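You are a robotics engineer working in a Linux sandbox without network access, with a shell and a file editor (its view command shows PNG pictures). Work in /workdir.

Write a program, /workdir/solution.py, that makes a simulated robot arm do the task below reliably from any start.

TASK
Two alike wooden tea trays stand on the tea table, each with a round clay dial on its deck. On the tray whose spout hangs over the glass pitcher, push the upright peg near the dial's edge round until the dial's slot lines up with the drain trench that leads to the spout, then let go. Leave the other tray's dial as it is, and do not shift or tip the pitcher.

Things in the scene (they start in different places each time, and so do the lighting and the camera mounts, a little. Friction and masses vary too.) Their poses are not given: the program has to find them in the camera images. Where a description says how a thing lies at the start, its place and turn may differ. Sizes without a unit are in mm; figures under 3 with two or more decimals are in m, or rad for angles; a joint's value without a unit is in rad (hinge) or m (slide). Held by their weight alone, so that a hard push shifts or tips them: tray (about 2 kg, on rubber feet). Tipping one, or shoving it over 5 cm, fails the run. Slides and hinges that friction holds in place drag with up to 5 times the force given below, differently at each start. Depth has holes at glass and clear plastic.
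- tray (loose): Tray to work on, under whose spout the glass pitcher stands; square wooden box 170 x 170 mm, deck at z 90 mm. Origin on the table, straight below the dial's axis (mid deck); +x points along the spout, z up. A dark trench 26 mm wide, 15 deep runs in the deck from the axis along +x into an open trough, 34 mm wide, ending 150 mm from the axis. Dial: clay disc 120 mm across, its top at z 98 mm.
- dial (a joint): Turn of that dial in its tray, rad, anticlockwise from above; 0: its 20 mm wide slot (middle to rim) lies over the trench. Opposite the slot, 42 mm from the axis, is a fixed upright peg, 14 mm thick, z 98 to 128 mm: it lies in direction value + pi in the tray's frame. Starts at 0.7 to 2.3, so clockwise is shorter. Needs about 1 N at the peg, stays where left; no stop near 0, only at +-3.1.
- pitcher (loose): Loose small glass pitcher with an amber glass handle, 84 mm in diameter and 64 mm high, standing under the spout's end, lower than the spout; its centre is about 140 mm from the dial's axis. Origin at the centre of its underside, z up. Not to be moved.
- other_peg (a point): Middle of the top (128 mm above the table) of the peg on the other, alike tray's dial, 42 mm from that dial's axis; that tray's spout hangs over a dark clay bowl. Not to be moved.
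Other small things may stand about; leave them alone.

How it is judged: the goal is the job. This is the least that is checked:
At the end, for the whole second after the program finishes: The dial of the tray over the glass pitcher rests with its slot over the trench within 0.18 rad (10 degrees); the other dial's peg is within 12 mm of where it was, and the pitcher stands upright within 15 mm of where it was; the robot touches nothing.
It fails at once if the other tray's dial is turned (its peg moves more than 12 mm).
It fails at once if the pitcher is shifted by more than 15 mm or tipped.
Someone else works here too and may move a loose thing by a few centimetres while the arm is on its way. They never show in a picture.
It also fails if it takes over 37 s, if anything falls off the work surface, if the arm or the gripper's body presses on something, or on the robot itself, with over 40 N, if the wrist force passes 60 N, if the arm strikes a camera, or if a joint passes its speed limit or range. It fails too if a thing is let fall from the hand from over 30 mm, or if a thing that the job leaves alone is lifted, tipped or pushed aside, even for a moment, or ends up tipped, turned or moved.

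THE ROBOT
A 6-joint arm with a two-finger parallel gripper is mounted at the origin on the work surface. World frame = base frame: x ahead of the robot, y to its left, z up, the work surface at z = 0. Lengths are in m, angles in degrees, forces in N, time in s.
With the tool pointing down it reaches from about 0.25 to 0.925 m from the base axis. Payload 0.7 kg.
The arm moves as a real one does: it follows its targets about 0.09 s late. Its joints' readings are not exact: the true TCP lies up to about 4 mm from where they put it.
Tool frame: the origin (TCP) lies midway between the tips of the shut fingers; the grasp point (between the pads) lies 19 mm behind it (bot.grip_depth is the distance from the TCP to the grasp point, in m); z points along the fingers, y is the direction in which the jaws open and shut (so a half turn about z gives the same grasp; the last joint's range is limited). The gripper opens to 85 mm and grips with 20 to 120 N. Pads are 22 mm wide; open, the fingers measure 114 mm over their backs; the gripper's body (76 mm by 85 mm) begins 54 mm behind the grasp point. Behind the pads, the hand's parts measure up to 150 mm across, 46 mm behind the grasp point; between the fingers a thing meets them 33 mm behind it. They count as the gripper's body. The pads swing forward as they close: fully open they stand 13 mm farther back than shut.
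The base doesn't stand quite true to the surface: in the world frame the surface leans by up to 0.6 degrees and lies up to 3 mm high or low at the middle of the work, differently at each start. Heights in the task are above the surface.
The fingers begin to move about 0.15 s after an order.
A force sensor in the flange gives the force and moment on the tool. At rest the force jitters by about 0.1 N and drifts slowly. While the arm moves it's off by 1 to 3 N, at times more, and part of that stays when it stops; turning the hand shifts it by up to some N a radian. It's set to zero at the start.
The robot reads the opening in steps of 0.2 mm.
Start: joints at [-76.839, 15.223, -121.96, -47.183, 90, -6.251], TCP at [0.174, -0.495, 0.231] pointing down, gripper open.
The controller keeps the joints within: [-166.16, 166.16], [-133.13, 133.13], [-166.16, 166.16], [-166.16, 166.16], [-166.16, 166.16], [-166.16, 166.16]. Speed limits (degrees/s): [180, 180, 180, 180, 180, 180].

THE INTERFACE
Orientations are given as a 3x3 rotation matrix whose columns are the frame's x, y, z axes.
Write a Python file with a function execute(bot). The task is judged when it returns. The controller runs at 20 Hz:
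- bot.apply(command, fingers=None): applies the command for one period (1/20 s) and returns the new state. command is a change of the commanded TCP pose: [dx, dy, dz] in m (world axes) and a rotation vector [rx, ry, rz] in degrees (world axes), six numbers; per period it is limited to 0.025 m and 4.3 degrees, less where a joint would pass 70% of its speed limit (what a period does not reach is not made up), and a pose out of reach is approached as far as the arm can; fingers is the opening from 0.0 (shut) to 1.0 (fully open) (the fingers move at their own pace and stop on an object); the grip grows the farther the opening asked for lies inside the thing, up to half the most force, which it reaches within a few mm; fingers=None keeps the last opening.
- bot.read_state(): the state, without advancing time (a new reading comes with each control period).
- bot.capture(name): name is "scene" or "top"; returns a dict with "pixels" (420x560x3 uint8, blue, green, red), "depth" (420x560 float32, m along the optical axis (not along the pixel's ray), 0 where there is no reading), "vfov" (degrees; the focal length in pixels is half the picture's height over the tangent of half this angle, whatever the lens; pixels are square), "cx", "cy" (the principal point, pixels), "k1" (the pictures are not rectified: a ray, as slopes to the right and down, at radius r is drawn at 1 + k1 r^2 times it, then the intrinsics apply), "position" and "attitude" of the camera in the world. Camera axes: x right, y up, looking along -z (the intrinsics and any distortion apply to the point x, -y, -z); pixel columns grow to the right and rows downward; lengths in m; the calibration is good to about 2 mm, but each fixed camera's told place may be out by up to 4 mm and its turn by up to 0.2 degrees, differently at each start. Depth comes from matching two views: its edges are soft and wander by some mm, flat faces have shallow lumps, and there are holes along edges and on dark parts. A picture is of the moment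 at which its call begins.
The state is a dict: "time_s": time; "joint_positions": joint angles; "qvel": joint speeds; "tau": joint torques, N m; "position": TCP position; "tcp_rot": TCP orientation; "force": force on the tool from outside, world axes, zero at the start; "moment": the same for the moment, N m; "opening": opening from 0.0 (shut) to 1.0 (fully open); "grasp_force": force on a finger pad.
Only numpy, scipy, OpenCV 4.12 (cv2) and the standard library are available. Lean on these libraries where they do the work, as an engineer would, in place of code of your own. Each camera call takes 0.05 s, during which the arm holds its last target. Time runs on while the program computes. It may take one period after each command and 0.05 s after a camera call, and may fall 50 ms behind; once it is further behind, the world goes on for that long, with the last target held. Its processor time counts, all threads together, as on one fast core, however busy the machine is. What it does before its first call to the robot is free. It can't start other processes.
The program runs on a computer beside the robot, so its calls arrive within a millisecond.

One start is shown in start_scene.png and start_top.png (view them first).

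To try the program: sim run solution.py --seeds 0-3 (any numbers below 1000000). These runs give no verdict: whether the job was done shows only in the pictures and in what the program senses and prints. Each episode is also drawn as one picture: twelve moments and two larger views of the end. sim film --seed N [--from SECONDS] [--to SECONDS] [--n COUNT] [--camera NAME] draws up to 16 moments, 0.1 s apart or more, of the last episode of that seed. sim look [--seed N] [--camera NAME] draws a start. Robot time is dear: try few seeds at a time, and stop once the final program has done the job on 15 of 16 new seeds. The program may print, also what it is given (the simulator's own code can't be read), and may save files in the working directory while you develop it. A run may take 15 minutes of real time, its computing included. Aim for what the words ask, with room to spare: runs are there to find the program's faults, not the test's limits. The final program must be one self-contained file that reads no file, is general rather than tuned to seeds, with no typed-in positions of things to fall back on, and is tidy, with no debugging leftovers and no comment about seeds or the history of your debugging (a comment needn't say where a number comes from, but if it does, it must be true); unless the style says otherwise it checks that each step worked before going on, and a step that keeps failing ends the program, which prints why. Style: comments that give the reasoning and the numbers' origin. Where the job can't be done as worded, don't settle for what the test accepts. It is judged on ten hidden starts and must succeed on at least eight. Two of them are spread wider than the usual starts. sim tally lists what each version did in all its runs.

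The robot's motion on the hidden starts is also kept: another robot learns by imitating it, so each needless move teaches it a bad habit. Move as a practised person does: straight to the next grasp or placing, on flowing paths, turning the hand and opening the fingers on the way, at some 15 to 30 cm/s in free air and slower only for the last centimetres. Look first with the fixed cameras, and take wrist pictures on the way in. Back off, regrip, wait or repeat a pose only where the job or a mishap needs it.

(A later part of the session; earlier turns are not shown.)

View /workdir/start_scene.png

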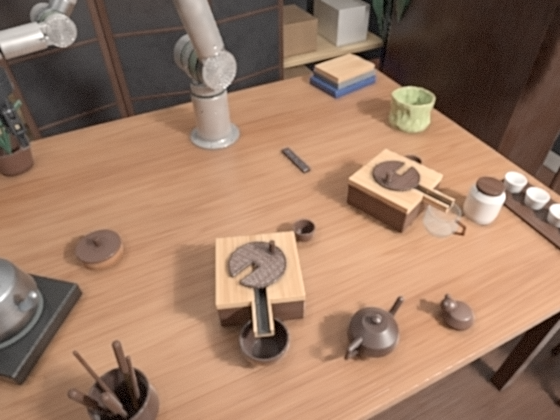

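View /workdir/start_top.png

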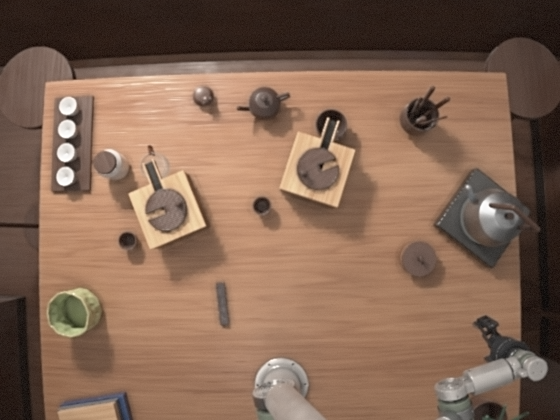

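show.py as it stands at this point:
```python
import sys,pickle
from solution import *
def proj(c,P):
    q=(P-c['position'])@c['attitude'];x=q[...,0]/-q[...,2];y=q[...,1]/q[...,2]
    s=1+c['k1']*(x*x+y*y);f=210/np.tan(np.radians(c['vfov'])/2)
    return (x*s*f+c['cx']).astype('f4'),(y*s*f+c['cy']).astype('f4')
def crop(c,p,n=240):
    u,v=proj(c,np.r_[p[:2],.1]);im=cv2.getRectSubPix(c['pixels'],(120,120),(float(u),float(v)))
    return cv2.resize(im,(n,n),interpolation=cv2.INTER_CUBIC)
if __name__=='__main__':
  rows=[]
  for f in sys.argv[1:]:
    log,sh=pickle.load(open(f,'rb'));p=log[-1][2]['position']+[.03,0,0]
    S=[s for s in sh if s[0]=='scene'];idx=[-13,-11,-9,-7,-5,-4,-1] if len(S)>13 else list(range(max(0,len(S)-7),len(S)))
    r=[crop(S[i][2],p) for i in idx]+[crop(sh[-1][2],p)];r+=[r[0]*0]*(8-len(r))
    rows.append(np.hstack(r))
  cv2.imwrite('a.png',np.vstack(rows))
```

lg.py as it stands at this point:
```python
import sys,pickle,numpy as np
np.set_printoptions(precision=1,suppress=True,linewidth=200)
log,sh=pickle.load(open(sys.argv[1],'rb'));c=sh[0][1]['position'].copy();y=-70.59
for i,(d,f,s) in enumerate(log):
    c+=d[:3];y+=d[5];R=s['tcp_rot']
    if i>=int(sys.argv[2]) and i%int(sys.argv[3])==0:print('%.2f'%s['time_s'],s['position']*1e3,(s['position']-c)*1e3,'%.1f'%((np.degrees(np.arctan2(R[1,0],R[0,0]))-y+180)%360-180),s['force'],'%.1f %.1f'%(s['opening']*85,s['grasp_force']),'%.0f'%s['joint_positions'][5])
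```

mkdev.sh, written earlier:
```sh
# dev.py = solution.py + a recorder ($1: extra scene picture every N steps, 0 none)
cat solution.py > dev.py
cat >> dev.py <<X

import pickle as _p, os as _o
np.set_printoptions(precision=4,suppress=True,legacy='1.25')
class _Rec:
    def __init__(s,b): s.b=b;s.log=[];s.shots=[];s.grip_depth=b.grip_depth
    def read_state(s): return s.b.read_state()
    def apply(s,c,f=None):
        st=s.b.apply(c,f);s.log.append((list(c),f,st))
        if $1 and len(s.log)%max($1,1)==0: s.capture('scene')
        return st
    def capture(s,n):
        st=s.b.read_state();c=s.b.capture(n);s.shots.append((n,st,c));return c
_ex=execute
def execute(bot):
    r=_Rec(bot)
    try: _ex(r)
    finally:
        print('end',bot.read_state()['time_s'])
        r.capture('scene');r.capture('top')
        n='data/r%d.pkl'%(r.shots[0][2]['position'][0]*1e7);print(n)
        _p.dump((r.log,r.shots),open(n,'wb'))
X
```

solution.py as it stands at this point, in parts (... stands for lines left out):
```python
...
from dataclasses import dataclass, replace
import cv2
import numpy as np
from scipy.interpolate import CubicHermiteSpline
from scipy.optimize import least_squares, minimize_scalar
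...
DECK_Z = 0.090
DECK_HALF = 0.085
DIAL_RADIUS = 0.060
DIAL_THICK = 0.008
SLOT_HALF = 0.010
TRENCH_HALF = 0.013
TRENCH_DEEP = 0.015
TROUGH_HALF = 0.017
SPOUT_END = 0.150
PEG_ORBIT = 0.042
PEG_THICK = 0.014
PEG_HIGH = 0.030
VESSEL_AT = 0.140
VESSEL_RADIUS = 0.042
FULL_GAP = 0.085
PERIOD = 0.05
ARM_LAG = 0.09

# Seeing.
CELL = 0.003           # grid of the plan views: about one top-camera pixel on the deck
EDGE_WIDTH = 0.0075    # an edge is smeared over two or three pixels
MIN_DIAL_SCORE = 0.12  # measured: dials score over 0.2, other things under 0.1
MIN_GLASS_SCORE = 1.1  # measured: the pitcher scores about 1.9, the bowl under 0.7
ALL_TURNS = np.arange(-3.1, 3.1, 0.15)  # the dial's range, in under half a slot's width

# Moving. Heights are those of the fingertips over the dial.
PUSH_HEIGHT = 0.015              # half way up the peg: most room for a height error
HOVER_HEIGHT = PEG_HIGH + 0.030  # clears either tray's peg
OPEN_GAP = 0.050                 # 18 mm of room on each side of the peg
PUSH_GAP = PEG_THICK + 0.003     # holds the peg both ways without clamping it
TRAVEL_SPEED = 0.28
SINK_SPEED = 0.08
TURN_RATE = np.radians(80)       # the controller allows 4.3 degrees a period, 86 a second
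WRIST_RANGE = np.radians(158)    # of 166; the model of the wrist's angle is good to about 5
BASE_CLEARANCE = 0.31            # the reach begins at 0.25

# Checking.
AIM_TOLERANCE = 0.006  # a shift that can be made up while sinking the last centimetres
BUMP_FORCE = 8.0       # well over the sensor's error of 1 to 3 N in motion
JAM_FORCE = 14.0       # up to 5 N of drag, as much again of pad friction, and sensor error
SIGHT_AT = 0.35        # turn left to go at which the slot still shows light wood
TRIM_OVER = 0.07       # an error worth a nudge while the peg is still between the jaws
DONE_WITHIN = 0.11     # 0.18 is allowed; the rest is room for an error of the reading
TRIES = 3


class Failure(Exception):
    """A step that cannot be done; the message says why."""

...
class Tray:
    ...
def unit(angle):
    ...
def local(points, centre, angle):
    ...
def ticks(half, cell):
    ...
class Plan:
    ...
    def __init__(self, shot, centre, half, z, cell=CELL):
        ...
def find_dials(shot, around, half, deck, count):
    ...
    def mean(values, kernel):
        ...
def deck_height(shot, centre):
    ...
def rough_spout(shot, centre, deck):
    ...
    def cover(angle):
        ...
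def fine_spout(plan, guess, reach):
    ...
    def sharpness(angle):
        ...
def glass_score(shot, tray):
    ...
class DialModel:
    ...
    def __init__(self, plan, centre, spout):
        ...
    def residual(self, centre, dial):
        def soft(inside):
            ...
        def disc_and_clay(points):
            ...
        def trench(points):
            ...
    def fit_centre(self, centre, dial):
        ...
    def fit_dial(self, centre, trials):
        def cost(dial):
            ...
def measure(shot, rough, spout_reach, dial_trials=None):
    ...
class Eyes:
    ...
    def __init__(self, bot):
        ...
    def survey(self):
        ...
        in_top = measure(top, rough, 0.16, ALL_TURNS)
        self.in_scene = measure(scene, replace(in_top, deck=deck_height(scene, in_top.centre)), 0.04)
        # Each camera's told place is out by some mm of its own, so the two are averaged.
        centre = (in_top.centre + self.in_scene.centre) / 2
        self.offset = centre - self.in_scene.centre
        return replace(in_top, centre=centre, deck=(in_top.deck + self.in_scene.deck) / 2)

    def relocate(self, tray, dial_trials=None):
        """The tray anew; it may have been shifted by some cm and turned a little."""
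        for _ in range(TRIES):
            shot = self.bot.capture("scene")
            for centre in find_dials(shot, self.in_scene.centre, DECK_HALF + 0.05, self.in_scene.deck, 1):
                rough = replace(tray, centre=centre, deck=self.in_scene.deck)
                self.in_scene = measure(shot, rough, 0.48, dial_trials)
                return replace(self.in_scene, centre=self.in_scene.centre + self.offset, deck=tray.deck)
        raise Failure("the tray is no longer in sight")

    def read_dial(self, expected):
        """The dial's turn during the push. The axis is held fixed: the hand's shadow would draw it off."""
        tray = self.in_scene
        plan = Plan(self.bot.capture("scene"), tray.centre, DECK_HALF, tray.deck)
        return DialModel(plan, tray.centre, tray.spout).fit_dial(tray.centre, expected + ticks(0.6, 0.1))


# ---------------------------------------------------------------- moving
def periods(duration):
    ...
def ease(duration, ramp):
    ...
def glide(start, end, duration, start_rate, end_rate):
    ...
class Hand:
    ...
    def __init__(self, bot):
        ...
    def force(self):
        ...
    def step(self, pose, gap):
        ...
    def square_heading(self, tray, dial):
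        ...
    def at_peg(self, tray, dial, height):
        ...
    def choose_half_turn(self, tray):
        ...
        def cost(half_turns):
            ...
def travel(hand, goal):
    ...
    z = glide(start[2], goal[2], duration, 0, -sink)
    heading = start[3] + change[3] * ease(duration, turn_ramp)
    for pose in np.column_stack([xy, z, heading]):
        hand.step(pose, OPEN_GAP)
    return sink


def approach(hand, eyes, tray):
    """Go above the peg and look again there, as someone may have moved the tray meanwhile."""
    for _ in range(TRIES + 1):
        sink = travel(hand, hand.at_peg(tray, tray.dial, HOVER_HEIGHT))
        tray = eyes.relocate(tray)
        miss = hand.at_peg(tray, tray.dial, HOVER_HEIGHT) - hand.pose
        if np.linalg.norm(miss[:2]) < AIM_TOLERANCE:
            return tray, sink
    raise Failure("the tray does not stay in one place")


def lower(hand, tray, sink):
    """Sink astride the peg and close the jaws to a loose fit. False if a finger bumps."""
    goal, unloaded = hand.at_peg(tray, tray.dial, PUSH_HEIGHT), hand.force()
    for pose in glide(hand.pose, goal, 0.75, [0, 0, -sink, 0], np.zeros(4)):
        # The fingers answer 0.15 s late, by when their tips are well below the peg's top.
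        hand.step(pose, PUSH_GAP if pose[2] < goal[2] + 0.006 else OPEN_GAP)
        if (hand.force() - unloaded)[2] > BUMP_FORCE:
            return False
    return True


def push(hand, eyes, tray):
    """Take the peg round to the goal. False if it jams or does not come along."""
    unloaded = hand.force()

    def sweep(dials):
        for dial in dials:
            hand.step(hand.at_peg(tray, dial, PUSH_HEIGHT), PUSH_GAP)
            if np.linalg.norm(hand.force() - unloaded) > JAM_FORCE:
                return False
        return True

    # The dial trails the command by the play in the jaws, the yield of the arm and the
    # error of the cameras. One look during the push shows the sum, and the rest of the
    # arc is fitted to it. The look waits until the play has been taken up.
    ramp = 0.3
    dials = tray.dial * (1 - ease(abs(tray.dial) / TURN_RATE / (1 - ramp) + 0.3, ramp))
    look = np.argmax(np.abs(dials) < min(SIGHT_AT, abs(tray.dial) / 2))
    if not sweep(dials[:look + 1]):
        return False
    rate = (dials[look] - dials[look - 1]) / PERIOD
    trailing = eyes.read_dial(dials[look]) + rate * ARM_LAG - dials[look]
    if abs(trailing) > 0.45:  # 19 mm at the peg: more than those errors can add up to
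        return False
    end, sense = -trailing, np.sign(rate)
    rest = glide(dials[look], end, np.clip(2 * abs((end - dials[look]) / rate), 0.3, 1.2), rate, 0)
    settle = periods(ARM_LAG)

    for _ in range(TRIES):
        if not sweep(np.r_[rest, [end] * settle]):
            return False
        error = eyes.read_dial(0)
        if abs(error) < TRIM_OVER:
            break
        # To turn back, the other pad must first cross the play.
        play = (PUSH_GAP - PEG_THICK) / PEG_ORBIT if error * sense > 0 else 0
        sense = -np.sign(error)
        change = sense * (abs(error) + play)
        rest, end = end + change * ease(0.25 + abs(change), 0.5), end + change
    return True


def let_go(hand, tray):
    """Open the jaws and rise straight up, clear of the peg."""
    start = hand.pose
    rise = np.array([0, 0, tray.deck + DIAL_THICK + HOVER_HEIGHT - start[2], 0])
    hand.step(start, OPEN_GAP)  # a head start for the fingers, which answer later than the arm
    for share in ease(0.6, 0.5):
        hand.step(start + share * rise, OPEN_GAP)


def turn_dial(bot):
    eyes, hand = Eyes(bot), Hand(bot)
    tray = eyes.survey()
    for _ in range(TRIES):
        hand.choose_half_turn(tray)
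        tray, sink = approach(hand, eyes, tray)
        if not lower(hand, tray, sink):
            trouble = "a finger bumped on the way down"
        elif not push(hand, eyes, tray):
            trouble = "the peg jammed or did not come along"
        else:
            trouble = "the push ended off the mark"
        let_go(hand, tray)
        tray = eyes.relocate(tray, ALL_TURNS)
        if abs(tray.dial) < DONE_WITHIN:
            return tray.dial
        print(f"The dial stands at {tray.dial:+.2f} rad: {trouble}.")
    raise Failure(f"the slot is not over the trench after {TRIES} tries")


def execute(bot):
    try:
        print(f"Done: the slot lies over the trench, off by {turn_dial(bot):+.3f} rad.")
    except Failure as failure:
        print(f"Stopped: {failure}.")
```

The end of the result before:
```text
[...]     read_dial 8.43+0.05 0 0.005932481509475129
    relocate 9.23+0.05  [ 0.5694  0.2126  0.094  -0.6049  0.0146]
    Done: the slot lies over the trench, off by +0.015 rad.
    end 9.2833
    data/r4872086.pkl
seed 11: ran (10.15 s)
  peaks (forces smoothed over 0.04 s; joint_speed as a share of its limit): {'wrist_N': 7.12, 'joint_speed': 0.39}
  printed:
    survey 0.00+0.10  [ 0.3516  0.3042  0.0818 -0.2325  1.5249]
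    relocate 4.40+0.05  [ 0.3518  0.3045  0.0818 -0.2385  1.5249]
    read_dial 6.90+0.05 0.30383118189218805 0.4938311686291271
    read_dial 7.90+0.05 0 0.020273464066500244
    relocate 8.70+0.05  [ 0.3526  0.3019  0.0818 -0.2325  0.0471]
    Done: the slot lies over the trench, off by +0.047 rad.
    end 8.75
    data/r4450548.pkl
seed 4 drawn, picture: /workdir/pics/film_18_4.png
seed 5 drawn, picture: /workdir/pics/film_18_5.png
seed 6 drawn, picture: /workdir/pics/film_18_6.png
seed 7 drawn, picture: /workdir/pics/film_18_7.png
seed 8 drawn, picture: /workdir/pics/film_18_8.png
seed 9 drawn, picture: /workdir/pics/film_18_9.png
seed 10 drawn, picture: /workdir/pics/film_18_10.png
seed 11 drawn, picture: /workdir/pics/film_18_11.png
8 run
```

```bash
cd /workdir; cat > diff.py <<'E'
from show import *
rows=[]
for f in sys.argv[1:]:
    log,sh=pickle.load(open(f,'rb'));p=log[-1][2]['position']+[.04,0,0]
    a,b=sh[1][2]['pixels'],sh[-2][2]['pixels']
    d=np.clip(128+2*(a*1.-b*a.mean()/b.mean()),0,255).astype('u1')[80:380,100:560]
    rows.append(np.hstack([d,crop(sh[-2][2],p,300),crop(sh[-1][2],p,300)]))
if len(rows)%2: rows.append(rows[0]*0)
cv2.imwrite('a.png',np.vstack([np.hstack(rows[i:i+2]) for i in range(0,len(rows),2)]))
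E
cd data; python3 -c "pass"; cd ..; python3 diff.py $(for n in 4582075 4533883 4504186 4533827 4510399 4521073 4888520 4344406 4782791 4595080 4872086 4450548; do echo data/r$n.pkl; done); python3 lg.py data/r4888520.pkl 66 2
```

View /workdir/a.png

```text
4.10 [410.2 203.5 187.2] [-2.6 -4.4  4.6] -1.4 [-6.3 -5.3 -0.1] 50.0 0.0 -35
4.20 [412.5 207.5 183.2] [-1.4 -3.4  7.4] -1.1 [-5.  -4.6  0.8] 50.0 0.0 -36
4.30 [414.9 210.8 176.7] [ 0.7 -1.   8.3] -0.4 [-6.7 -4.4  1. ] 50.0 0.0 -37
4.50 [415.4 211.7 164.9] [ 1.3 -0.1  4.6] -0.0 [-5.9 -5.8 -0.2] 50.0 0.0 -37
4.60 [416.  211.9 161.1] [1.8 0.1 9. ] -0.0 [-6.8 -5.9  1.7] 50.0 0.0 -37
4.70 [415.3 211.7 152.3] [ 1.1 -0.2  8.4] -0.0 [-6.7 -5.4  1.1] 50.0 0.0 -37
4.85 [414.6 211.5 140.7] [ 0.4 -0.4  4.5] -0.0 [-6.  -4.6  0. ] 50.0 0.0 -37
4.95 [415.2 211.7 136.2] [ 0.9 -0.2  6.7] -0.0 [-6.4 -4.6  1. ] 50.0 0.0 -37
5.05 [414.8 211.5 129.4] [ 0.5 -0.4  5.2] -0.0 [-6.4 -5.2  0.5] 50.0 0.0 -37
5.20 [414.1 211.6 122.3] [-0.2 -0.3  1.6] 0.0 [-6.6 -5.3 -0. ] 44.2 0.0 -37
5.30 [414.4 211.8 120.9] [ 0.1 -0.1  1.4] 0.0 [-6.5 -4.8  0.3] 29.4 0.0 -37
5.40 [413.9 212.  119.9] [-0.2  0.   0.5] 0.3 [-11.1  -3.5   5.9] 17.4 2.1 -37
5.55 [413.7 212.2 119.9] [ 0.6 -0.5  0.5] 1.3 [-7.3 -5.6  2.2] 16.9 0.5 -36
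5.65 [413.1 212.8 119.8] [ 2.2 -1.7  0.4] 3.1 [-5.5 -4.7  0.7] 16.9 0.0 -34
5.75 [410.8 214.4 119.5] [ 3.1 -2.9  0. ] 4.5 [-3.  -5.6  0.6] 16.9 2.0 -29
5.90 [407.9 217.1 119.2] [ 3.1 -3.4 -0.2] 3.6 [ -4.4 -10.2   5.4] 16.9 2.9 -22
6.00 [405.9 219.3 119. ] [ 3.7 -4.8 -0.4] 4.8 [ -5.  -10.6   5.1] 16.9 3.2 -17
6.10 [403.  222.7 118.6] [ 3.1 -5.2 -0.8] 4.9 [ -7.8 -11.5   7.9] 16.9 3.2 -10
6.25 [399.6 227.7 118.4] [ 1.5 -4.3 -1.1] 3.6 [-7.7 -9.6  6.9] 16.9 3.1 -2
6.35 [398.  230.5 118.4] [ 1.3 -5.8 -1.1] 4.8 [-8.6 -9.7  6.6] 16.9 3.3 3
6.50 [395.6 234.8 118.4] [-0.2 -5.6 -1. ] 4.2 [-4.3 -6.4  3.8] 16.9 2.3 10
6.65 [394.  239.3 118.6] [-1.4 -4.7 -0.8] 3.0 [-4.4 -5.7 -1.3] 16.9 1.9 17
6.75 [393.5 241.7 118.7] [-1.8 -5.6 -0.7] 3.5 [-3.3 -4.7 -3.5] 16.9 2.0 21
6.85 [393.1 244.6 118.6] [-2.3 -5.3 -0.8] 3.1 [-5.7 -5.6  0.7] 16.9 2.4 26
7.00 [392.8 247.8 118.6] [-2.8 -4.3 -0.9] 1.8 [-8.5 -6.4  2.7] 16.9 2.6 30
7.10 [392.8 249.3 118.5] [-3.1 -4.6 -0.9] 1.9 [-9.1 -6.1  3.8] 16.9 2.8 33
7.20 [392.8 250.9 118.5] [-3.3 -4.2 -0.9] 1.5 [-9.4 -6.6  4.4] 16.9 3.0 35
7.35 [392.9 252.4 118.5] [-3.4 -3.5 -1. ] 0.7 [-11.   -5.9   5.7] 16.9 3.1 37
7.45 [392.9 252.9 118.5] [-3.4 -3.4 -1. ] 0.5 [-10.9  -5.7   5.5] 16.9 3.1 38
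7.55 [392.9 253.3 118.5] [-3.4 -3.1 -1. ] 0.1 [-10.5  -6.2   5.4] 16.9 3.1 39
7.75 [393.  253.4 118.5] [-3.4 -3.  -1. ] 0.0 [-10.3  -5.8   5.8] 16.9 3.1 39
7.85 [393.  253.4 118.4] [-3.4 -3.  -2.2] 0.0 [-9.  -5.4  5. ] 16.9 2.8 39
7.95 [393.7 254.2 119. ] [-2.7 -2.2 -9.2] 0.0 [-4.5 -1.1 -0.1] 30.3 0.0 39
8.10 [395.  254.9 131.1] [ -1.3  -1.5 -10.9] 0.0 [-5.1 -1.7  0.1] 49.8 0.0 39
8.20 [394.7 254.8 141.2] [ -1.7  -1.6 -14.5] 0.0 [-5.1 -0.8 -0.4] 50.0 0.0 39
8.30 [395.5 255.2 154.9] [-0.9 -1.2 -8.3] 0.0 [-5.  -1.  -1.3] 50.0 0.0 39
8.45 [396.1 255.6 163.8] [-0.2 -0.8 -0.6] -0.0 [-4.6 -0.   0.3] 50.0 0.0 39
```

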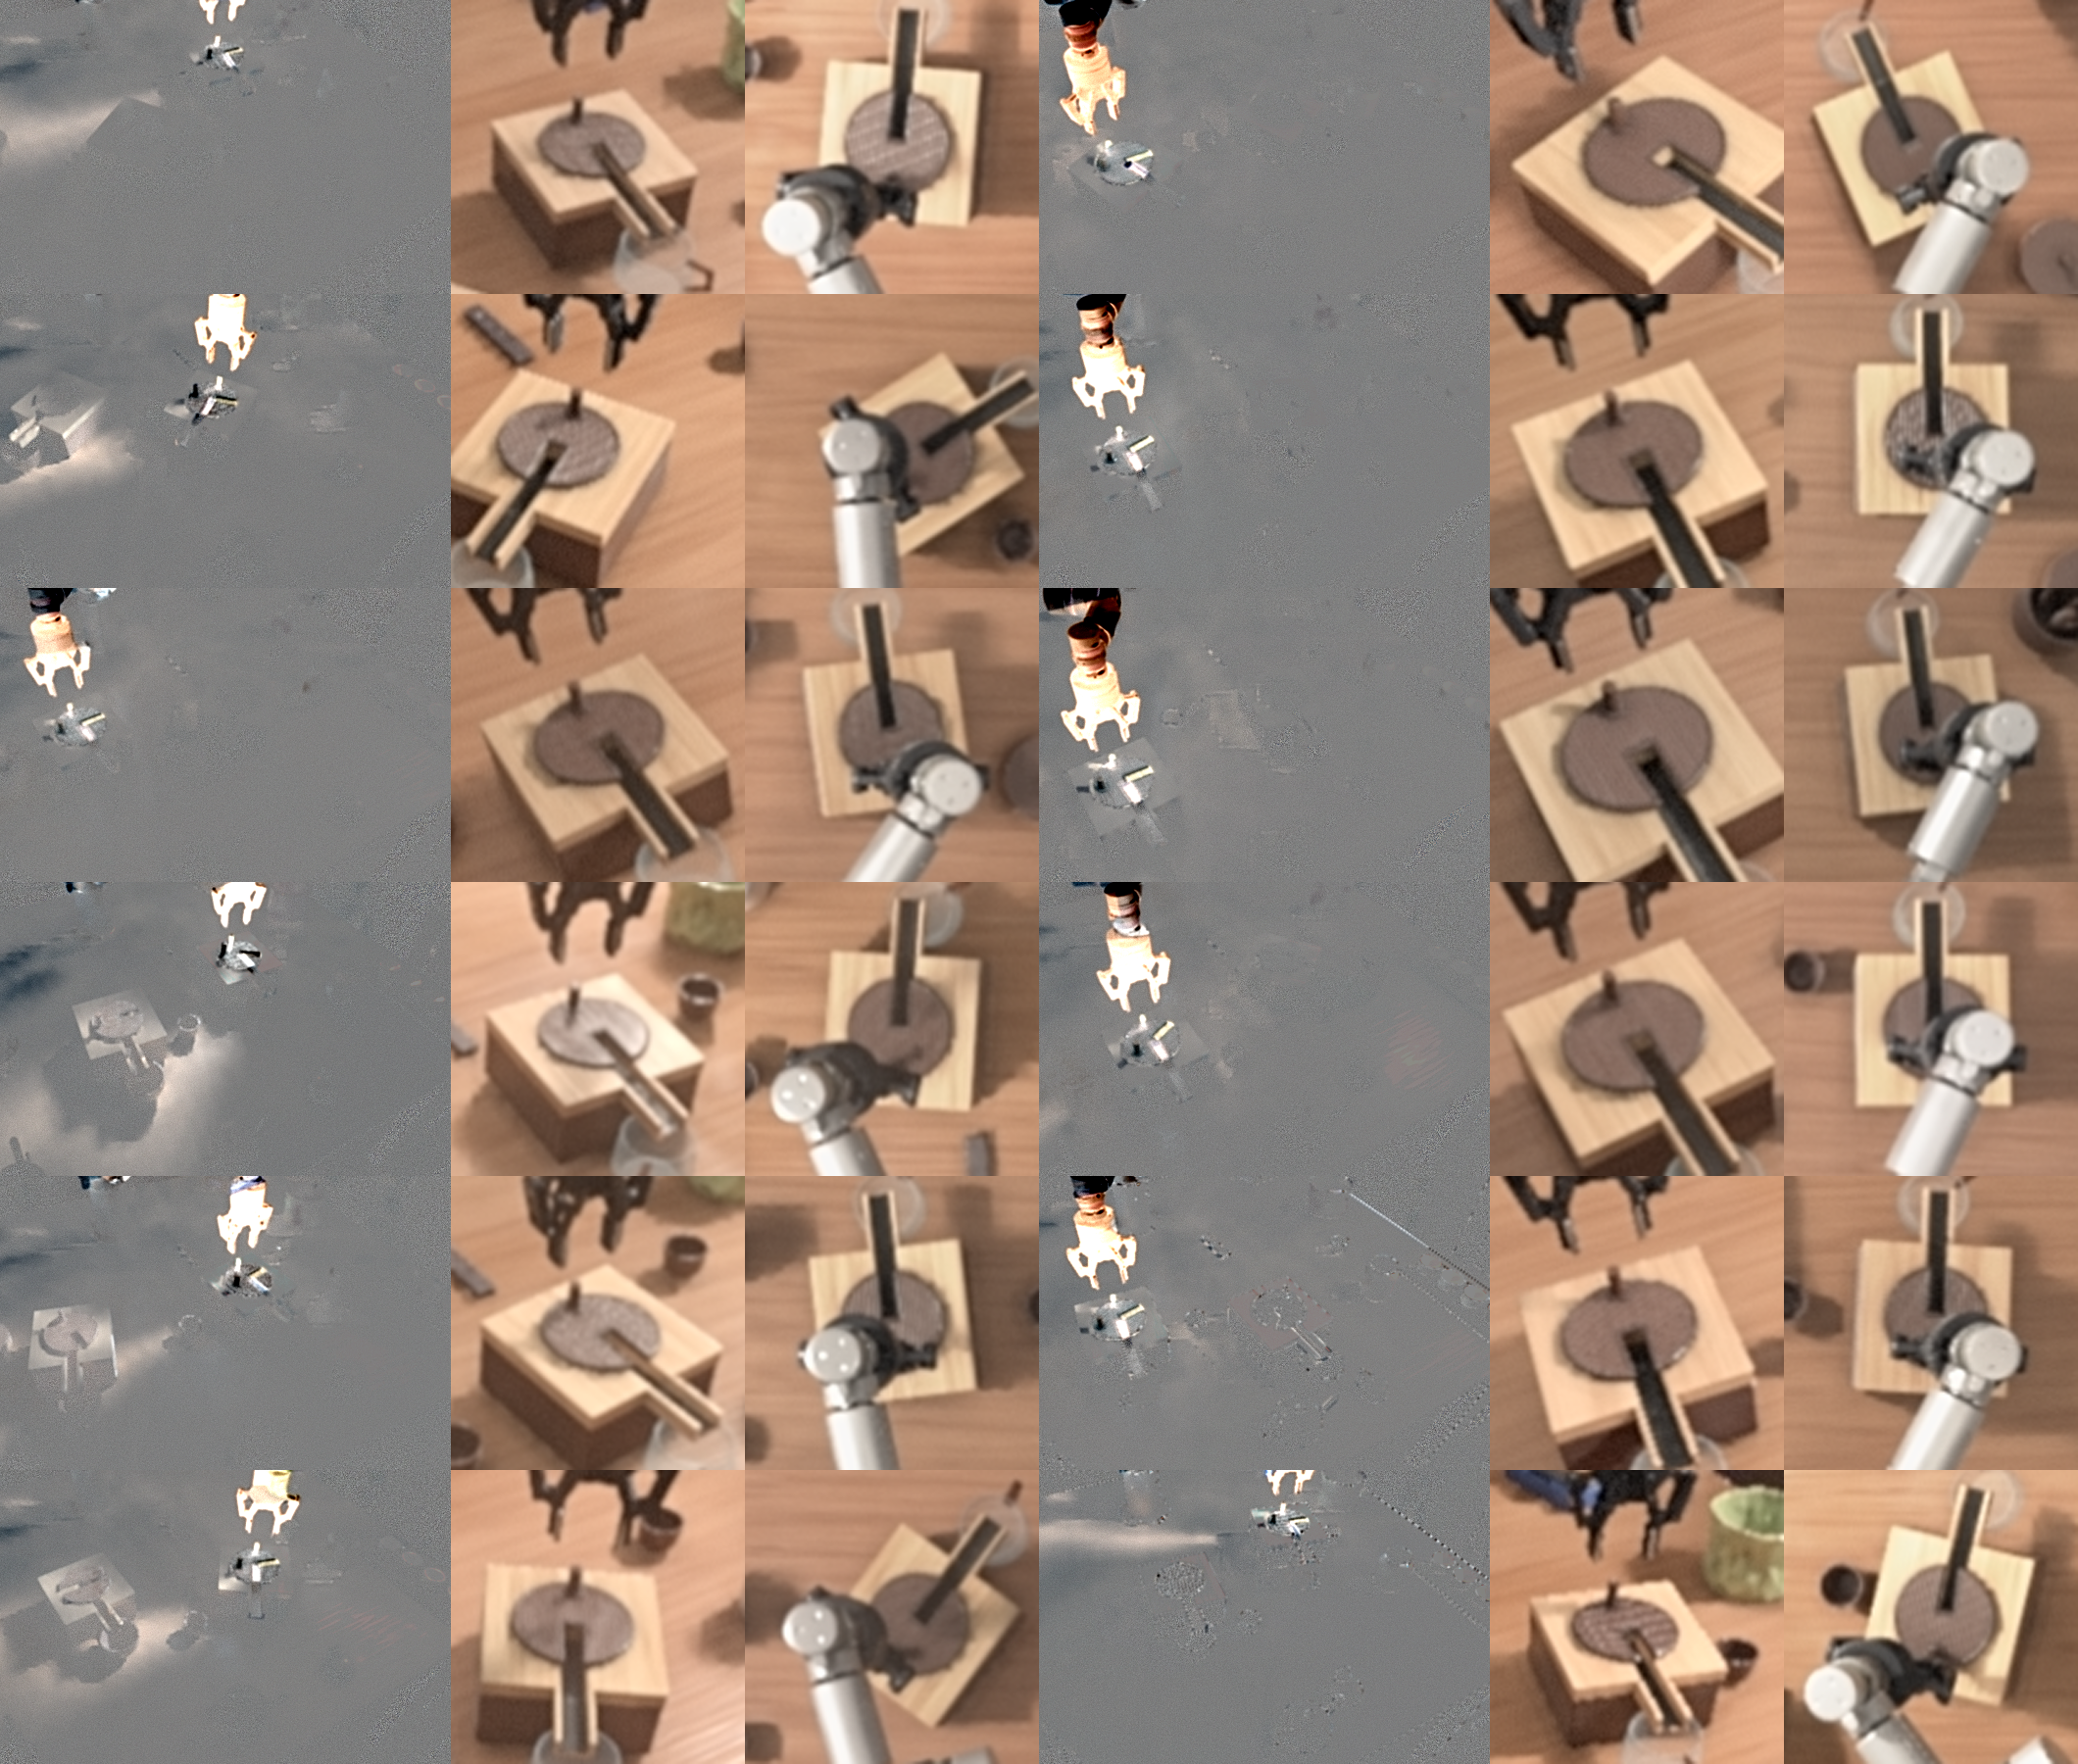

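```bash
cd /workdir; python3 - <<'E'
s=open('solution.py').read()
def R(a,b):
    global s
    assert s.count(a)==1,a
    s=s.replace(a,b)
R("""    trailing = eyes.read_dial(dials[look]) + rate * ARM_LAG - dials[look]
""","""    # What only the arm's lag has held back will still come. The last command has already
    # acted for a period, which takes about half a period off that lag.
    trailing = eyes.read_dial(dials[look]) + rate * (ARM_LAG - PERIOD / 2) - dials[look]
""")
R("np.linalg.norm(hand.force() - unloaded) > JAM_FORCE","np.linalg.norm((hand.force() - unloaded)[:2]) > JAM_FORCE")
R("JAM_FORCE = 14.0       # up to","JAM_FORCE = 13.0       # sideways: up to")
R("""    def read_dial(self""","""    def tray_in_place(self):
        \"\"\"Whether the dial is still where it was last located, to within the rough search's error.\"\"\"
        tray = self.in_scene
        found = find_dials(self.bot.capture("scene"), tray.centre, SEARCH_HALF, tray.deck, 1)
        return any(np.linalg.norm(centre - tray.centre) < 0.010 for centre in found)

    def read_dial(self""")
R("self.in_scene.centre, DECK_HALF + 0.05,","self.in_scene.centre, SEARCH_HALF,")
R("ALL_TURNS = np","SEARCH_HALF = DECK_HALF + 0.05  # takes in a tray that was moved by a few cm\nALL_TURNS = np")
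R("""        elif not push(""","""        elif not eyes.tray_in_place():  # this look passes while the jaws close
            trouble = "the tray was moved under the hand"
        elif not push(""")
R("""for _ in range(TRIES + 1):
        sink""","""for _ in range(TRIES):
        sink""")
open('solution.py','w').write(s)
E
sed -i "s/for _n in('survey','relocate','read_dial')/for _n in('survey','relocate','read_dial')/" mkdev.sh; sh mkdev.sh 0
cat > inj.py <<'E'

_sv=Eyes.survey;_rl=Eyes.relocate
def _survey(s):
    t=_sv(s);s.mode=MODE;s.n=0
    if MODE=='early':
        d=np.array([.03,-.025]);s.in_scene=replace(s.in_scene,centre=s.in_scene.centre+d);t=replace(t,centre=t.centre+d,spout=t.spout+.25)
    return t
def _relocate(s,t,*a):
    t=_rl(s,t,*a);s.n+=1
    if MODE=='late' and s.n<=2:
        d=.029*unit(t.spout+t.dial+np.pi/2);s.in_scene=replace(s.in_scene,centre=s.in_scene.centre+d);t=replace(t,centre=t.centre+d)
    if MODE=='radial' and s.n==1: s.offset=s.offset+.005*unit(t.spout+.6);t=replace(t,centre=t.centre+.005*unit(t.spout+.6))
    return t
Eyes.survey=_survey;Eyes.relocate=_relocate
if MODE=='radial':
    _rd=Eyes.read_dial;_k=[]
    def _read(s,e):
        _k.append(1);return _rd(s,e)+(.2 if len(_k)==1 else 0)
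    Eyes.read_dial=_read
E
i=12; for m in early late radial; do (cat dev.py; echo "MODE='$m'"; cat inj.py) > dev_$m.py; sim run dev_$m.py --seeds $i; i=$((i+1)); done
```

```text
seed 12: ran (9.75 s)
  peaks (forces smoothed over 0.04 s; joint_speed as a share of its limit): {'wrist_N': 6.01, 'joint_speed': 0.41}
  printed:
    survey 0.00+0.10  [0.4595 0.1236 0.0859 0.1805 2.1398]
    relocate 3.30+0.05  [0.4591 0.123  0.0859 0.1845 2.1398]
    relocate 3.85+0.05  [0.4591 0.1235 0.0859 0.1845 2.1398]
    read_dial 6.55+0.05 0.3379178035649023 0.5920173641938071
    read_dial 7.60+0.05 0 0.002623158916512238
    relocate 8.30+0.05  [ 0.4583  0.1234  0.0859  0.1845 -0.0036]
    Done: the slot lies over the trench, off by -0.004 rad.
    end 8.35
    data/r4543395.pkl
seed 12 drawn, picture: /workdir/pics/film_19_12.png
1 run
seed 13: ran (10.1 s)
  peaks (forces smoothed over 0.04 s; joint_speed as a share of its limit): {'wrist_N': 32.41, 'joint_speed': 0.34}
  printed:
    survey 0.00+0.10  [ 0.631  -0.1775  0.0881 -0.0813  0.8725]
    relocate 2.60+0.05  [ 0.6308 -0.1776  0.0881 -0.0873  0.8725]
    relocate 3.15+0.05  [ 0.6309 -0.1776  0.0881 -0.0873  0.8725]
    relocate 4.45+0.05  [ 0.631  -0.1775  0.0881 -0.0873  0.8991]
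    The dial stands at +0.90 rad: a finger bumped on the way down.
    relocate 5.00+0.05  [ 0.6309 -0.1777  0.0881 -0.0873  0.8991]
    read_dial 6.60+0.05 0.3211022416968417 0.6885015000291307
    read_dial 7.95+0.05 0 0.0017029022635412817
    relocate 8.65+0.05  [ 0.6319 -0.1778  0.0881 -0.0873  0.0012]
    Done: the slot lies over the trench, off by +0.001 rad.
    end 8.7
    data/r4835845.pkl
seed 13 drawn, picture: /workdir/pics/film_20_13.png
1 run
seed 14: ran (15.1 s)
  peaks (forces smoothed over 0.04 s; joint_speed as a share of its limit): {'wrist_N': 1.72, 'joint_speed': 0.47}
  printed:
    survey 0.00+0.10  [ 0.6496 -0.1144  0.0898  0.4243  1.7257]
    relocate 3.00+0.05  [ 0.6488 -0.1151  0.0898  0.4303  1.7257]
    relocate 4.50+0.05  [ 0.651  -0.1103  0.0898  0.4303 -1.541 ]
    The dial stands at -1.54 rad: the tray was moved under the hand.
    relocate 5.05+0.05  [ 0.6523 -0.1099  0.0898  0.4303 -1.541 ]
    read_dial 7.25+0.05 -0.30704007552550283 -1.003485052943757
    read_dial 8.60+0.05 0 0.6966645475672185
    read_dial 9.80+0.05 0 0.6961631612478447
    read_dial 10.90+0.05 0 0.6236067977499791
    relocate 11.60+0.05  [ 0.6523 -0.1103  0.0898  0.4303  1.7266]
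    The dial stands at +1.73 rad: the push ended off the mark.
    relocate 12.15+0.05  [ 0.6516 -0.1102  0.0898  0.4303  1.7266]
    relocate 13.65+0.05  [ 0.651  -0.1103  0.0898  0.4303 -1.5297]
    The dial stands at -1.53 rad: the tray was moved under the hand.
    Stopped: the slot is not over the trench after 3 tries.
    end 13.7
    data/r4675811.pkl
seed 14 drawn, picture: /workdir/pics/film_21_14.png
1 run
```

```bash
cd /workdir; cat > t4.py <<'E'
from show import *
class B:
    def __init__(s,q): s.q=q
    def capture(s,n): return s.q.pop(0)[2]
log,sh=pickle.load(open(sys.argv[1],'rb'));e=Eyes(B(sh[:2]));tr=e.survey();r=[]
for n,st,c in sh[1:9]:
    t=e.in_scene;p=Plan(c,t.centre,.135,t.deck);im=np.dstack([p.grey]*3);im[~p.clear,2]+=80;im[p.hole,1]+=80
    print(st['time_s'],[(k-t.centre)*1e3 for k in find_dials(c,t.centre,SEARCH_HALF,t.deck,1)])
    r.append(np.vstack([crop(c,t.centre),cv2.resize(np.clip(im,0,255).astype('u1'),(240,240))]))
cv2.imwrite('a.png',np.hstack(r))
E
python3 t4.py data/r4675811.pkl
```

View /workdir/a.png

```text
0.05 [array([6., 0.])]
3.0 [array([ 0., -6.])]
3.8 [array([18.,  0.])]
4.5 [array([6., 0.])]
5.05 [array([6., 0.])]
5.85 [array([ 0., -6.])]
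7.25 [array([6., 0.])]
8.6 [array([6., 0.])]
```

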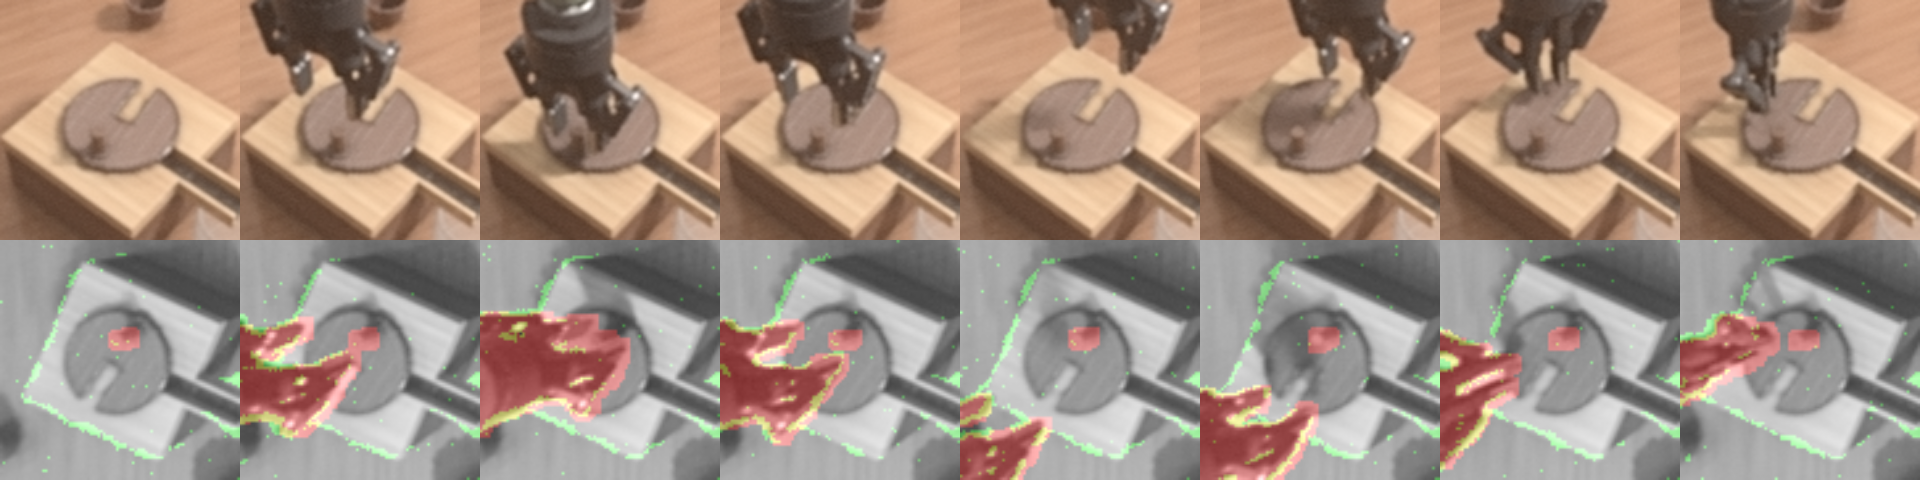

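```bash
cd /workdir; python3 - <<'E'
s=open('solution.py').read()
def R(a,b):
    global s
    assert s.count(a)==1,a
    s=s.replace(a,b)
def between(a,b,new):
    global s
    i=s.index(a);j=s.index(b,i);s=s[:i]+new+s[j:]
between("    def relocate(","    def read_dial(",'''    def relocate(self, tray, dial_trials=None):
        """The tray anew, perhaps shifted by some cm and turned a little; None if the hand hides it."""
        shot, deck = self.bot.capture("scene"), self.in_scene.deck
        found = find_dials(shot, self.in_scene.centre, SEARCH_HALF, deck, 1)
        if not found:
            return None
        seen = measure(shot, replace(tray, centre=found[0], deck=deck), 0.48, dial_trials)
        if Plan(shot, seen.centre, DIAL_RADIUS, deck).clear.mean() < 0.5:
            return None
        self.in_scene = seen
        return replace(seen, centre=seen.centre + self.offset, deck=tray.deck)

''')
R("HOVER_HEIGHT = PEG_HIGH + 0.030  # clears either tray's peg\n","HOVER_HEIGHT = PEG_HIGH + 0.045  # clears either peg and leaves most of the dial in sight\nVIEW_HEIGHT = 0.160              # the scene camera, 40 degrees up or so, sees the whole dial\n")
R('''def approach(hand''','''def rise(hand, tray, height):
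    """Straight up, with the jaws open."""
    start = hand.pose
    change = np.array([0, 0, tray.deck + DIAL_THICK + height - start[2], 0])
    for share in ease(0.7, 0.5):
        hand.step(start + share * change, OPEN_GAP)


def look_from_clear(hand, eyes, tray):
    """After a mishap: lift the hand out of the camera's way and measure the tray afresh."""
    rise(hand, tray, VIEW_HEIGHT)
    for _ in range(TRIES):
        seen = eyes.relocate(tray, ALL_TURNS)
        if seen is not None:
            return seen
    raise Failure("the tray is no longer in sight")


def approach(hand''')
R("for _ in range(TRIES):\n        sink","for _ in range(TRIES + 1):\n        sink")
R("tray = eyes.relocate(tray)\n","tray = eyes.relocate(tray) or look_from_clear(hand, eyes, tray)\n")
R("norm(miss[:2])","norm(miss[:3])")
R("glide(hand.pose, goal, 0.75,","glide(hand.pose, goal, 0.85,")
R("""> BUMP_FORCE:
""","""> BUMP_FORCE:
            # The command runs ahead of the arm; taking that lead back ends the pressing.
            hand.step(np.r_[hand.bot.read_state()["position"], pose[3]], OPEN_GAP)
""")
R("if abs(trailing) > 0.45:  # 19 mm at the peg: more than those errors can add up to","if abs(trailing) > LOST_OVER:")
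R("DONE_WITHIN =","LOST_OVER = 0.48       # 20 mm at the peg, more than play, yield and camera error add up to\nDONE_WITHIN =")
R("""            break
""","""            return True
        if abs(error) > LOST_OVER:
            return False
""")
R("""end + change
    return True
""","""end + change
    return False
""")
R("False if it jams or does not come along.","False if it jams or does not follow the hand.")
between("def let_go(","def execute(",'''def let_go(hand, tray):
    hand.step(hand.pose, OPEN_GAP)  # a head start for the fingers, which answer later than the arm
    rise(hand, tray, HOVER_HEIGHT)


def turn_dial(bot):
    """Do the job and return the dial's last reading."""
    eyes, hand = Eyes(bot), Hand(bot)
    tray = eyes.survey()
    for _ in range(TRIES):
        hand.choose_half_turn(tray)
        tray, sink = approach(hand, eyes, tray)
        if not lower(hand, tray, sink):
            print("A finger bumped on the way down.")
        elif not push(hand, eyes, tray):
            print("The peg jammed or did not follow the hand.")
        else:
            let_go(hand, tray)
            seen = eyes.relocate(tray, ALL_TURNS)
            if seen is not None and abs(seen.dial) < DONE_WITHIN:
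                return seen.dial
            print("The slot was not seen over the trench after letting go.")
        tray = look_from_clear(hand, eyes, tray)
        if abs(tray.dial) < DONE_WITHIN:
            return tray.dial
    raise Failure(f"the dial still stands at {tray.dial:+.2f} rad after {TRIES} tries")


''')
R("for share in ease(0.7, 0.5):","for share in ease(max(0.7, 2 * change[2] / TRAVEL_SPEED), 0.5):")
open('solution.py','w').write(s)
m=open('mkdev.sh').read().replace("r if n=='read_dial' else","r if n=='read_dial' or r is None else");open('mkdev.sh','w').write(m)
m=open('inj.py').read().replace("s.n+=1\n","s.n+=1\n    if t is None: return t\n").replace("d=np.array([.03,-.025])","d=np.array([.04,-.015])");open('inj.py','w').write(m)
E
sh mkdev.sh 0;for m in early late radial; do (cat dev.py; echo "MODE='$m'"; cat inj.py) > dev_$m.py; sim run dev_$m.py --seeds 14; done
```

```text
seed 14: ran (10.05 s)
  peaks (forces smoothed over 0.04 s; joint_speed as a share of its limit): {'wrist_N': 6.33, 'joint_speed': 0.38}
  printed:
    survey 0.00+0.10  [ 0.6496 -0.1144  0.0898  0.4243  1.7257]
    relocate 3.20+0.05  None
    relocate 3.95+0.05  [ 0.6496 -0.1146  0.0898  0.4283  1.741 ]
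    relocate 4.50+0.05  [ 0.6495 -0.1143  0.0898  0.4283  1.741 ]
    read_dial 6.90+0.05 0.3375597563767608 0.5139529586267818
    read_dial 7.80+0.05 0 0.049453070383759845
    relocate 8.60+0.05  [ 0.6487 -0.1151  0.0898  0.4283  0.0521]
    Done: the slot lies over the trench, off by +0.052 rad.
    end 8.65
    data/r4675811.pkl
seed 14 drawn, picture: /workdir/pics/film_22_14.png
1 run
seed 14: ran (11.4 s)
  peaks (forces smoothed over 0.04 s; joint_speed as a share of its limit): {'wrist_N': 31.65, 'joint_speed': 0.38}
  printed:
    survey 0.00+0.10  [ 0.6496 -0.1144  0.0898  0.4243  1.7257]
    relocate 3.00+0.05  [ 0.6493 -0.1151  0.0898  0.4303  1.7257]
    relocate 3.55+0.05  [ 0.6495 -0.1148  0.0898  0.4303  1.7257]
    A finger bumped on the way down.
    relocate 5.35+0.05  [ 0.6497 -0.1146  0.0898  0.4303  1.7492]
    relocate 5.90+0.05  [ 0.6493 -0.1144  0.0898  0.4303  1.7492]
    read_dial 8.30+0.05 0.3391476161148457 0.48395288258136293
    read_dial 9.15+0.05 0 0.018356509944882755
    relocate 9.95+0.05  [ 0.6491 -0.1149  0.0898  0.4303  0.0267]
    Done: the slot lies over the trench, off by +0.027 rad.
    end 10.0
    data/r4675811.pkl
seed 14 drawn, picture: /workdir/pics/film_23_14.png
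1 run
seed 14: ran (10.15 s)
  peaks (forces smoothed over 0.04 s; joint_speed as a share of its limit): {'wrist_N': 8.7, 'joint_speed': 0.37}
  printed:
    survey 0.00+0.10  [ 0.6496 -0.1144  0.0898  0.4243  1.7257]
    relocate 3.00+0.05  [ 0.6493 -0.1151  0.0898  0.4303  1.7257]
    read_dial 5.40+0.05 0.3345856010013441 0.4840386649391578
    read_dial 6.60+0.05 0 -0.2093734461158467
    read_dial 7.30+0.05 0 -0.15780715354571798
    read_dial 7.90+0.05 0 0.052786404500042086
    relocate 8.70+0.05  [ 0.6513 -0.1108  0.0898  0.4303  0.052 ]
    Done: the slot lies over the trench, off by +0.052 rad.
    end 8.75
    data/r4675811.pkl
seed 14 drawn, picture: /workdir/pics/film_24_14.png
1 run
```

```bash
cd /workdir; sim run solution.py --seeds 100-107; sim run solution.py --seeds 108-115
```

```text
seed 100: ran (9.6 s)
  peaks (forces smoothed over 0.04 s; joint_speed as a share of its limit): {'wrist_N': 3.89, 'joint_speed': 0.39}
  printed:
    Done: the slot lies over the trench, off by -0.012 rad.
seed 101: ran (7.4 s)
  peaks (forces smoothed over 0.04 s; joint_speed as a share of its limit): {'wrist_N': 9.67, 'joint_speed': 0.36}
  printed:
    Done: the slot lies over the trench, off by +0.004 rad.
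seed 102: ran (8.4 s)
  peaks (forces smoothed over 0.04 s; joint_speed as a share of its limit): {'wrist_N': 8.42, 'joint_speed': 0.37}
  printed:
    Done: the slot lies over the trench, off by -0.049 rad.
seed 103: ran (6.32 s, 0.07 s of it while the program computed)
  peaks (forces smoothed over 0.04 s; joint_speed as a share of its limit): {'wrist_N': 9.14, 'joint_speed': 0.36}
  printed:
    Done: the slot lies over the trench, off by +0.020 rad.
seed 104: ran (8.4 s)
  peaks (forces smoothed over 0.04 s; joint_speed as a share of its limit): {'wrist_N': 3.43, 'joint_speed': 0.36}
  printed:
    Done: the slot lies over the trench, off by -0.056 rad.
seed 105: ran (10.4 s, 0.05 s of it while the program computed)
  peaks (forces smoothed over 0.04 s; joint_speed as a share of its limit): {'wrist_N': 4.9, 'joint_speed': 0.39}
  printed:
    Done: the slot lies over the trench, off by +0.072 rad.
seed 106: ran (10.7 s)
  peaks (forces smoothed over 0.04 s; joint_speed as a share of its limit): {'wrist_N': 10.93, 'joint_speed': 0.37}
  printed:
    The peg jammed or did not follow the hand.
    Done: the slot lies over the trench, off by +0.018 rad.
seed 107: ran (14.5 s)
  peaks (forces smoothed over 0.04 s; joint_speed as a share of its limit): {'wrist_N': 6.22, 'joint_speed': 0.36}
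  printed:
    The peg jammed or did not follow the hand.
    Done: the slot lies over the trench, off by +0.001 rad.
seed 100 drawn, picture: /workdir/pics/film_32_100.png
seed 101 drawn, picture: /workdir/pics/film_32_101.png
seed 102 drawn, picture: /workdir/pics/film_32_102.png
seed 103 drawn, picture: /workdir/pics/film_32_103.png
seed 104 drawn, picture: /workdir/pics/film_32_104.png
seed 105 drawn, picture: /workdir/pics/film_32_105.png
seed 106 drawn, picture: /workdir/pics/film_32_106.png
seed 107 drawn, picture: /workdir/pics/film_32_107.png
8 run
seed 108: ran (9.15 s, 0.05 s of it while the program computed)
  peaks (forces smoothed over 0.04 s; joint_speed as a share of its limit): {'wrist_N': 3.08, 'joint_speed': 0.36}
  printed:
    Done: the slot lies over the trench, off by -0.052 rad.
seed 109: ran (7.12 s, 0.12 s of it while the program computed)
  peaks (forces smoothed over 0.04 s; joint_speed as a share of its limit): {'wrist_N': 5.8, 'joint_speed': 0.35}
  printed:
    Done: the slot lies over the trench, off by -0.021 rad.
seed 110: ran (8.45 s, 0.05 s of it while the program computed)
  peaks (forces smoothed over 0.04 s; joint_speed as a share of its limit): {'wrist_N': 6.06, 'joint_speed': 0.38}
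  printed:
    Done: the slot lies over the trench, off by +0.056 rad.
seed 111: ran (9.21 s, 0.06 s of it while the program computed)
  peaks (forces smoothed over 0.04 s; joint_speed as a share of its limit): {'wrist_N': 10.17, 'joint_speed': 0.38}
  printed:
    Done: the slot lies over the trench, off by -0.000 rad.
seed 112: ran (9.6 s)
  peaks (forces smoothed over 0.04 s; joint_speed as a share of its limit): {'wrist_N': 10.46, 'joint_speed': 0.41}
  printed:
    Done: the slot lies over the trench, off by -0.003 rad.
seed 113: ran (8.02 s, 0.07 s of it while the program computed)
  peaks (forces smoothed over 0.04 s; joint_speed as a share of its limit): {'wrist_N': 6.29, 'joint_speed': 0.4}
  printed:
    Done: the slot lies over the trench, off by -0.056 rad.
seed 114: ran (7.02 s, 0.12 s of it while the program computed)
  peaks (forces smoothed over 0.04 s; joint_speed as a share of its limit): {'wrist_N': 5.32, 'joint_speed': 0.32}
  printed:
    Done: the slot lies over the trench, off by +0.031 rad.
seed 115: ran (9.41 s, 0.11 s of it while the program computed)
  peaks (forces smoothed over 0.04 s; joint_speed as a share of its limit): {'wrist_N': 12.15, 'joint_speed': 0.38}
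  printed:
    Done: the slot lies over the trench, off by +0.028 rad.
seed 108 drawn, picture: /workdir/pics/film_40_108.png
seed 109 drawn, picture: /workdir/pics/film_40_109.png
seed 110 drawn, picture: /workdir/pics/film_40_110.png
seed 111 drawn, picture: /workdir/pics/film_40_111.png
seed 112 drawn, picture: /workdir/pics/film_40_112.png
seed 113 drawn, picture: /workdir/pics/film_40_113.png
seed 114 drawn, picture: /workdir/pics/film_40_114.png
seed 115 drawn, picture: /workdir/pics/film_40_115.png
8 run
```

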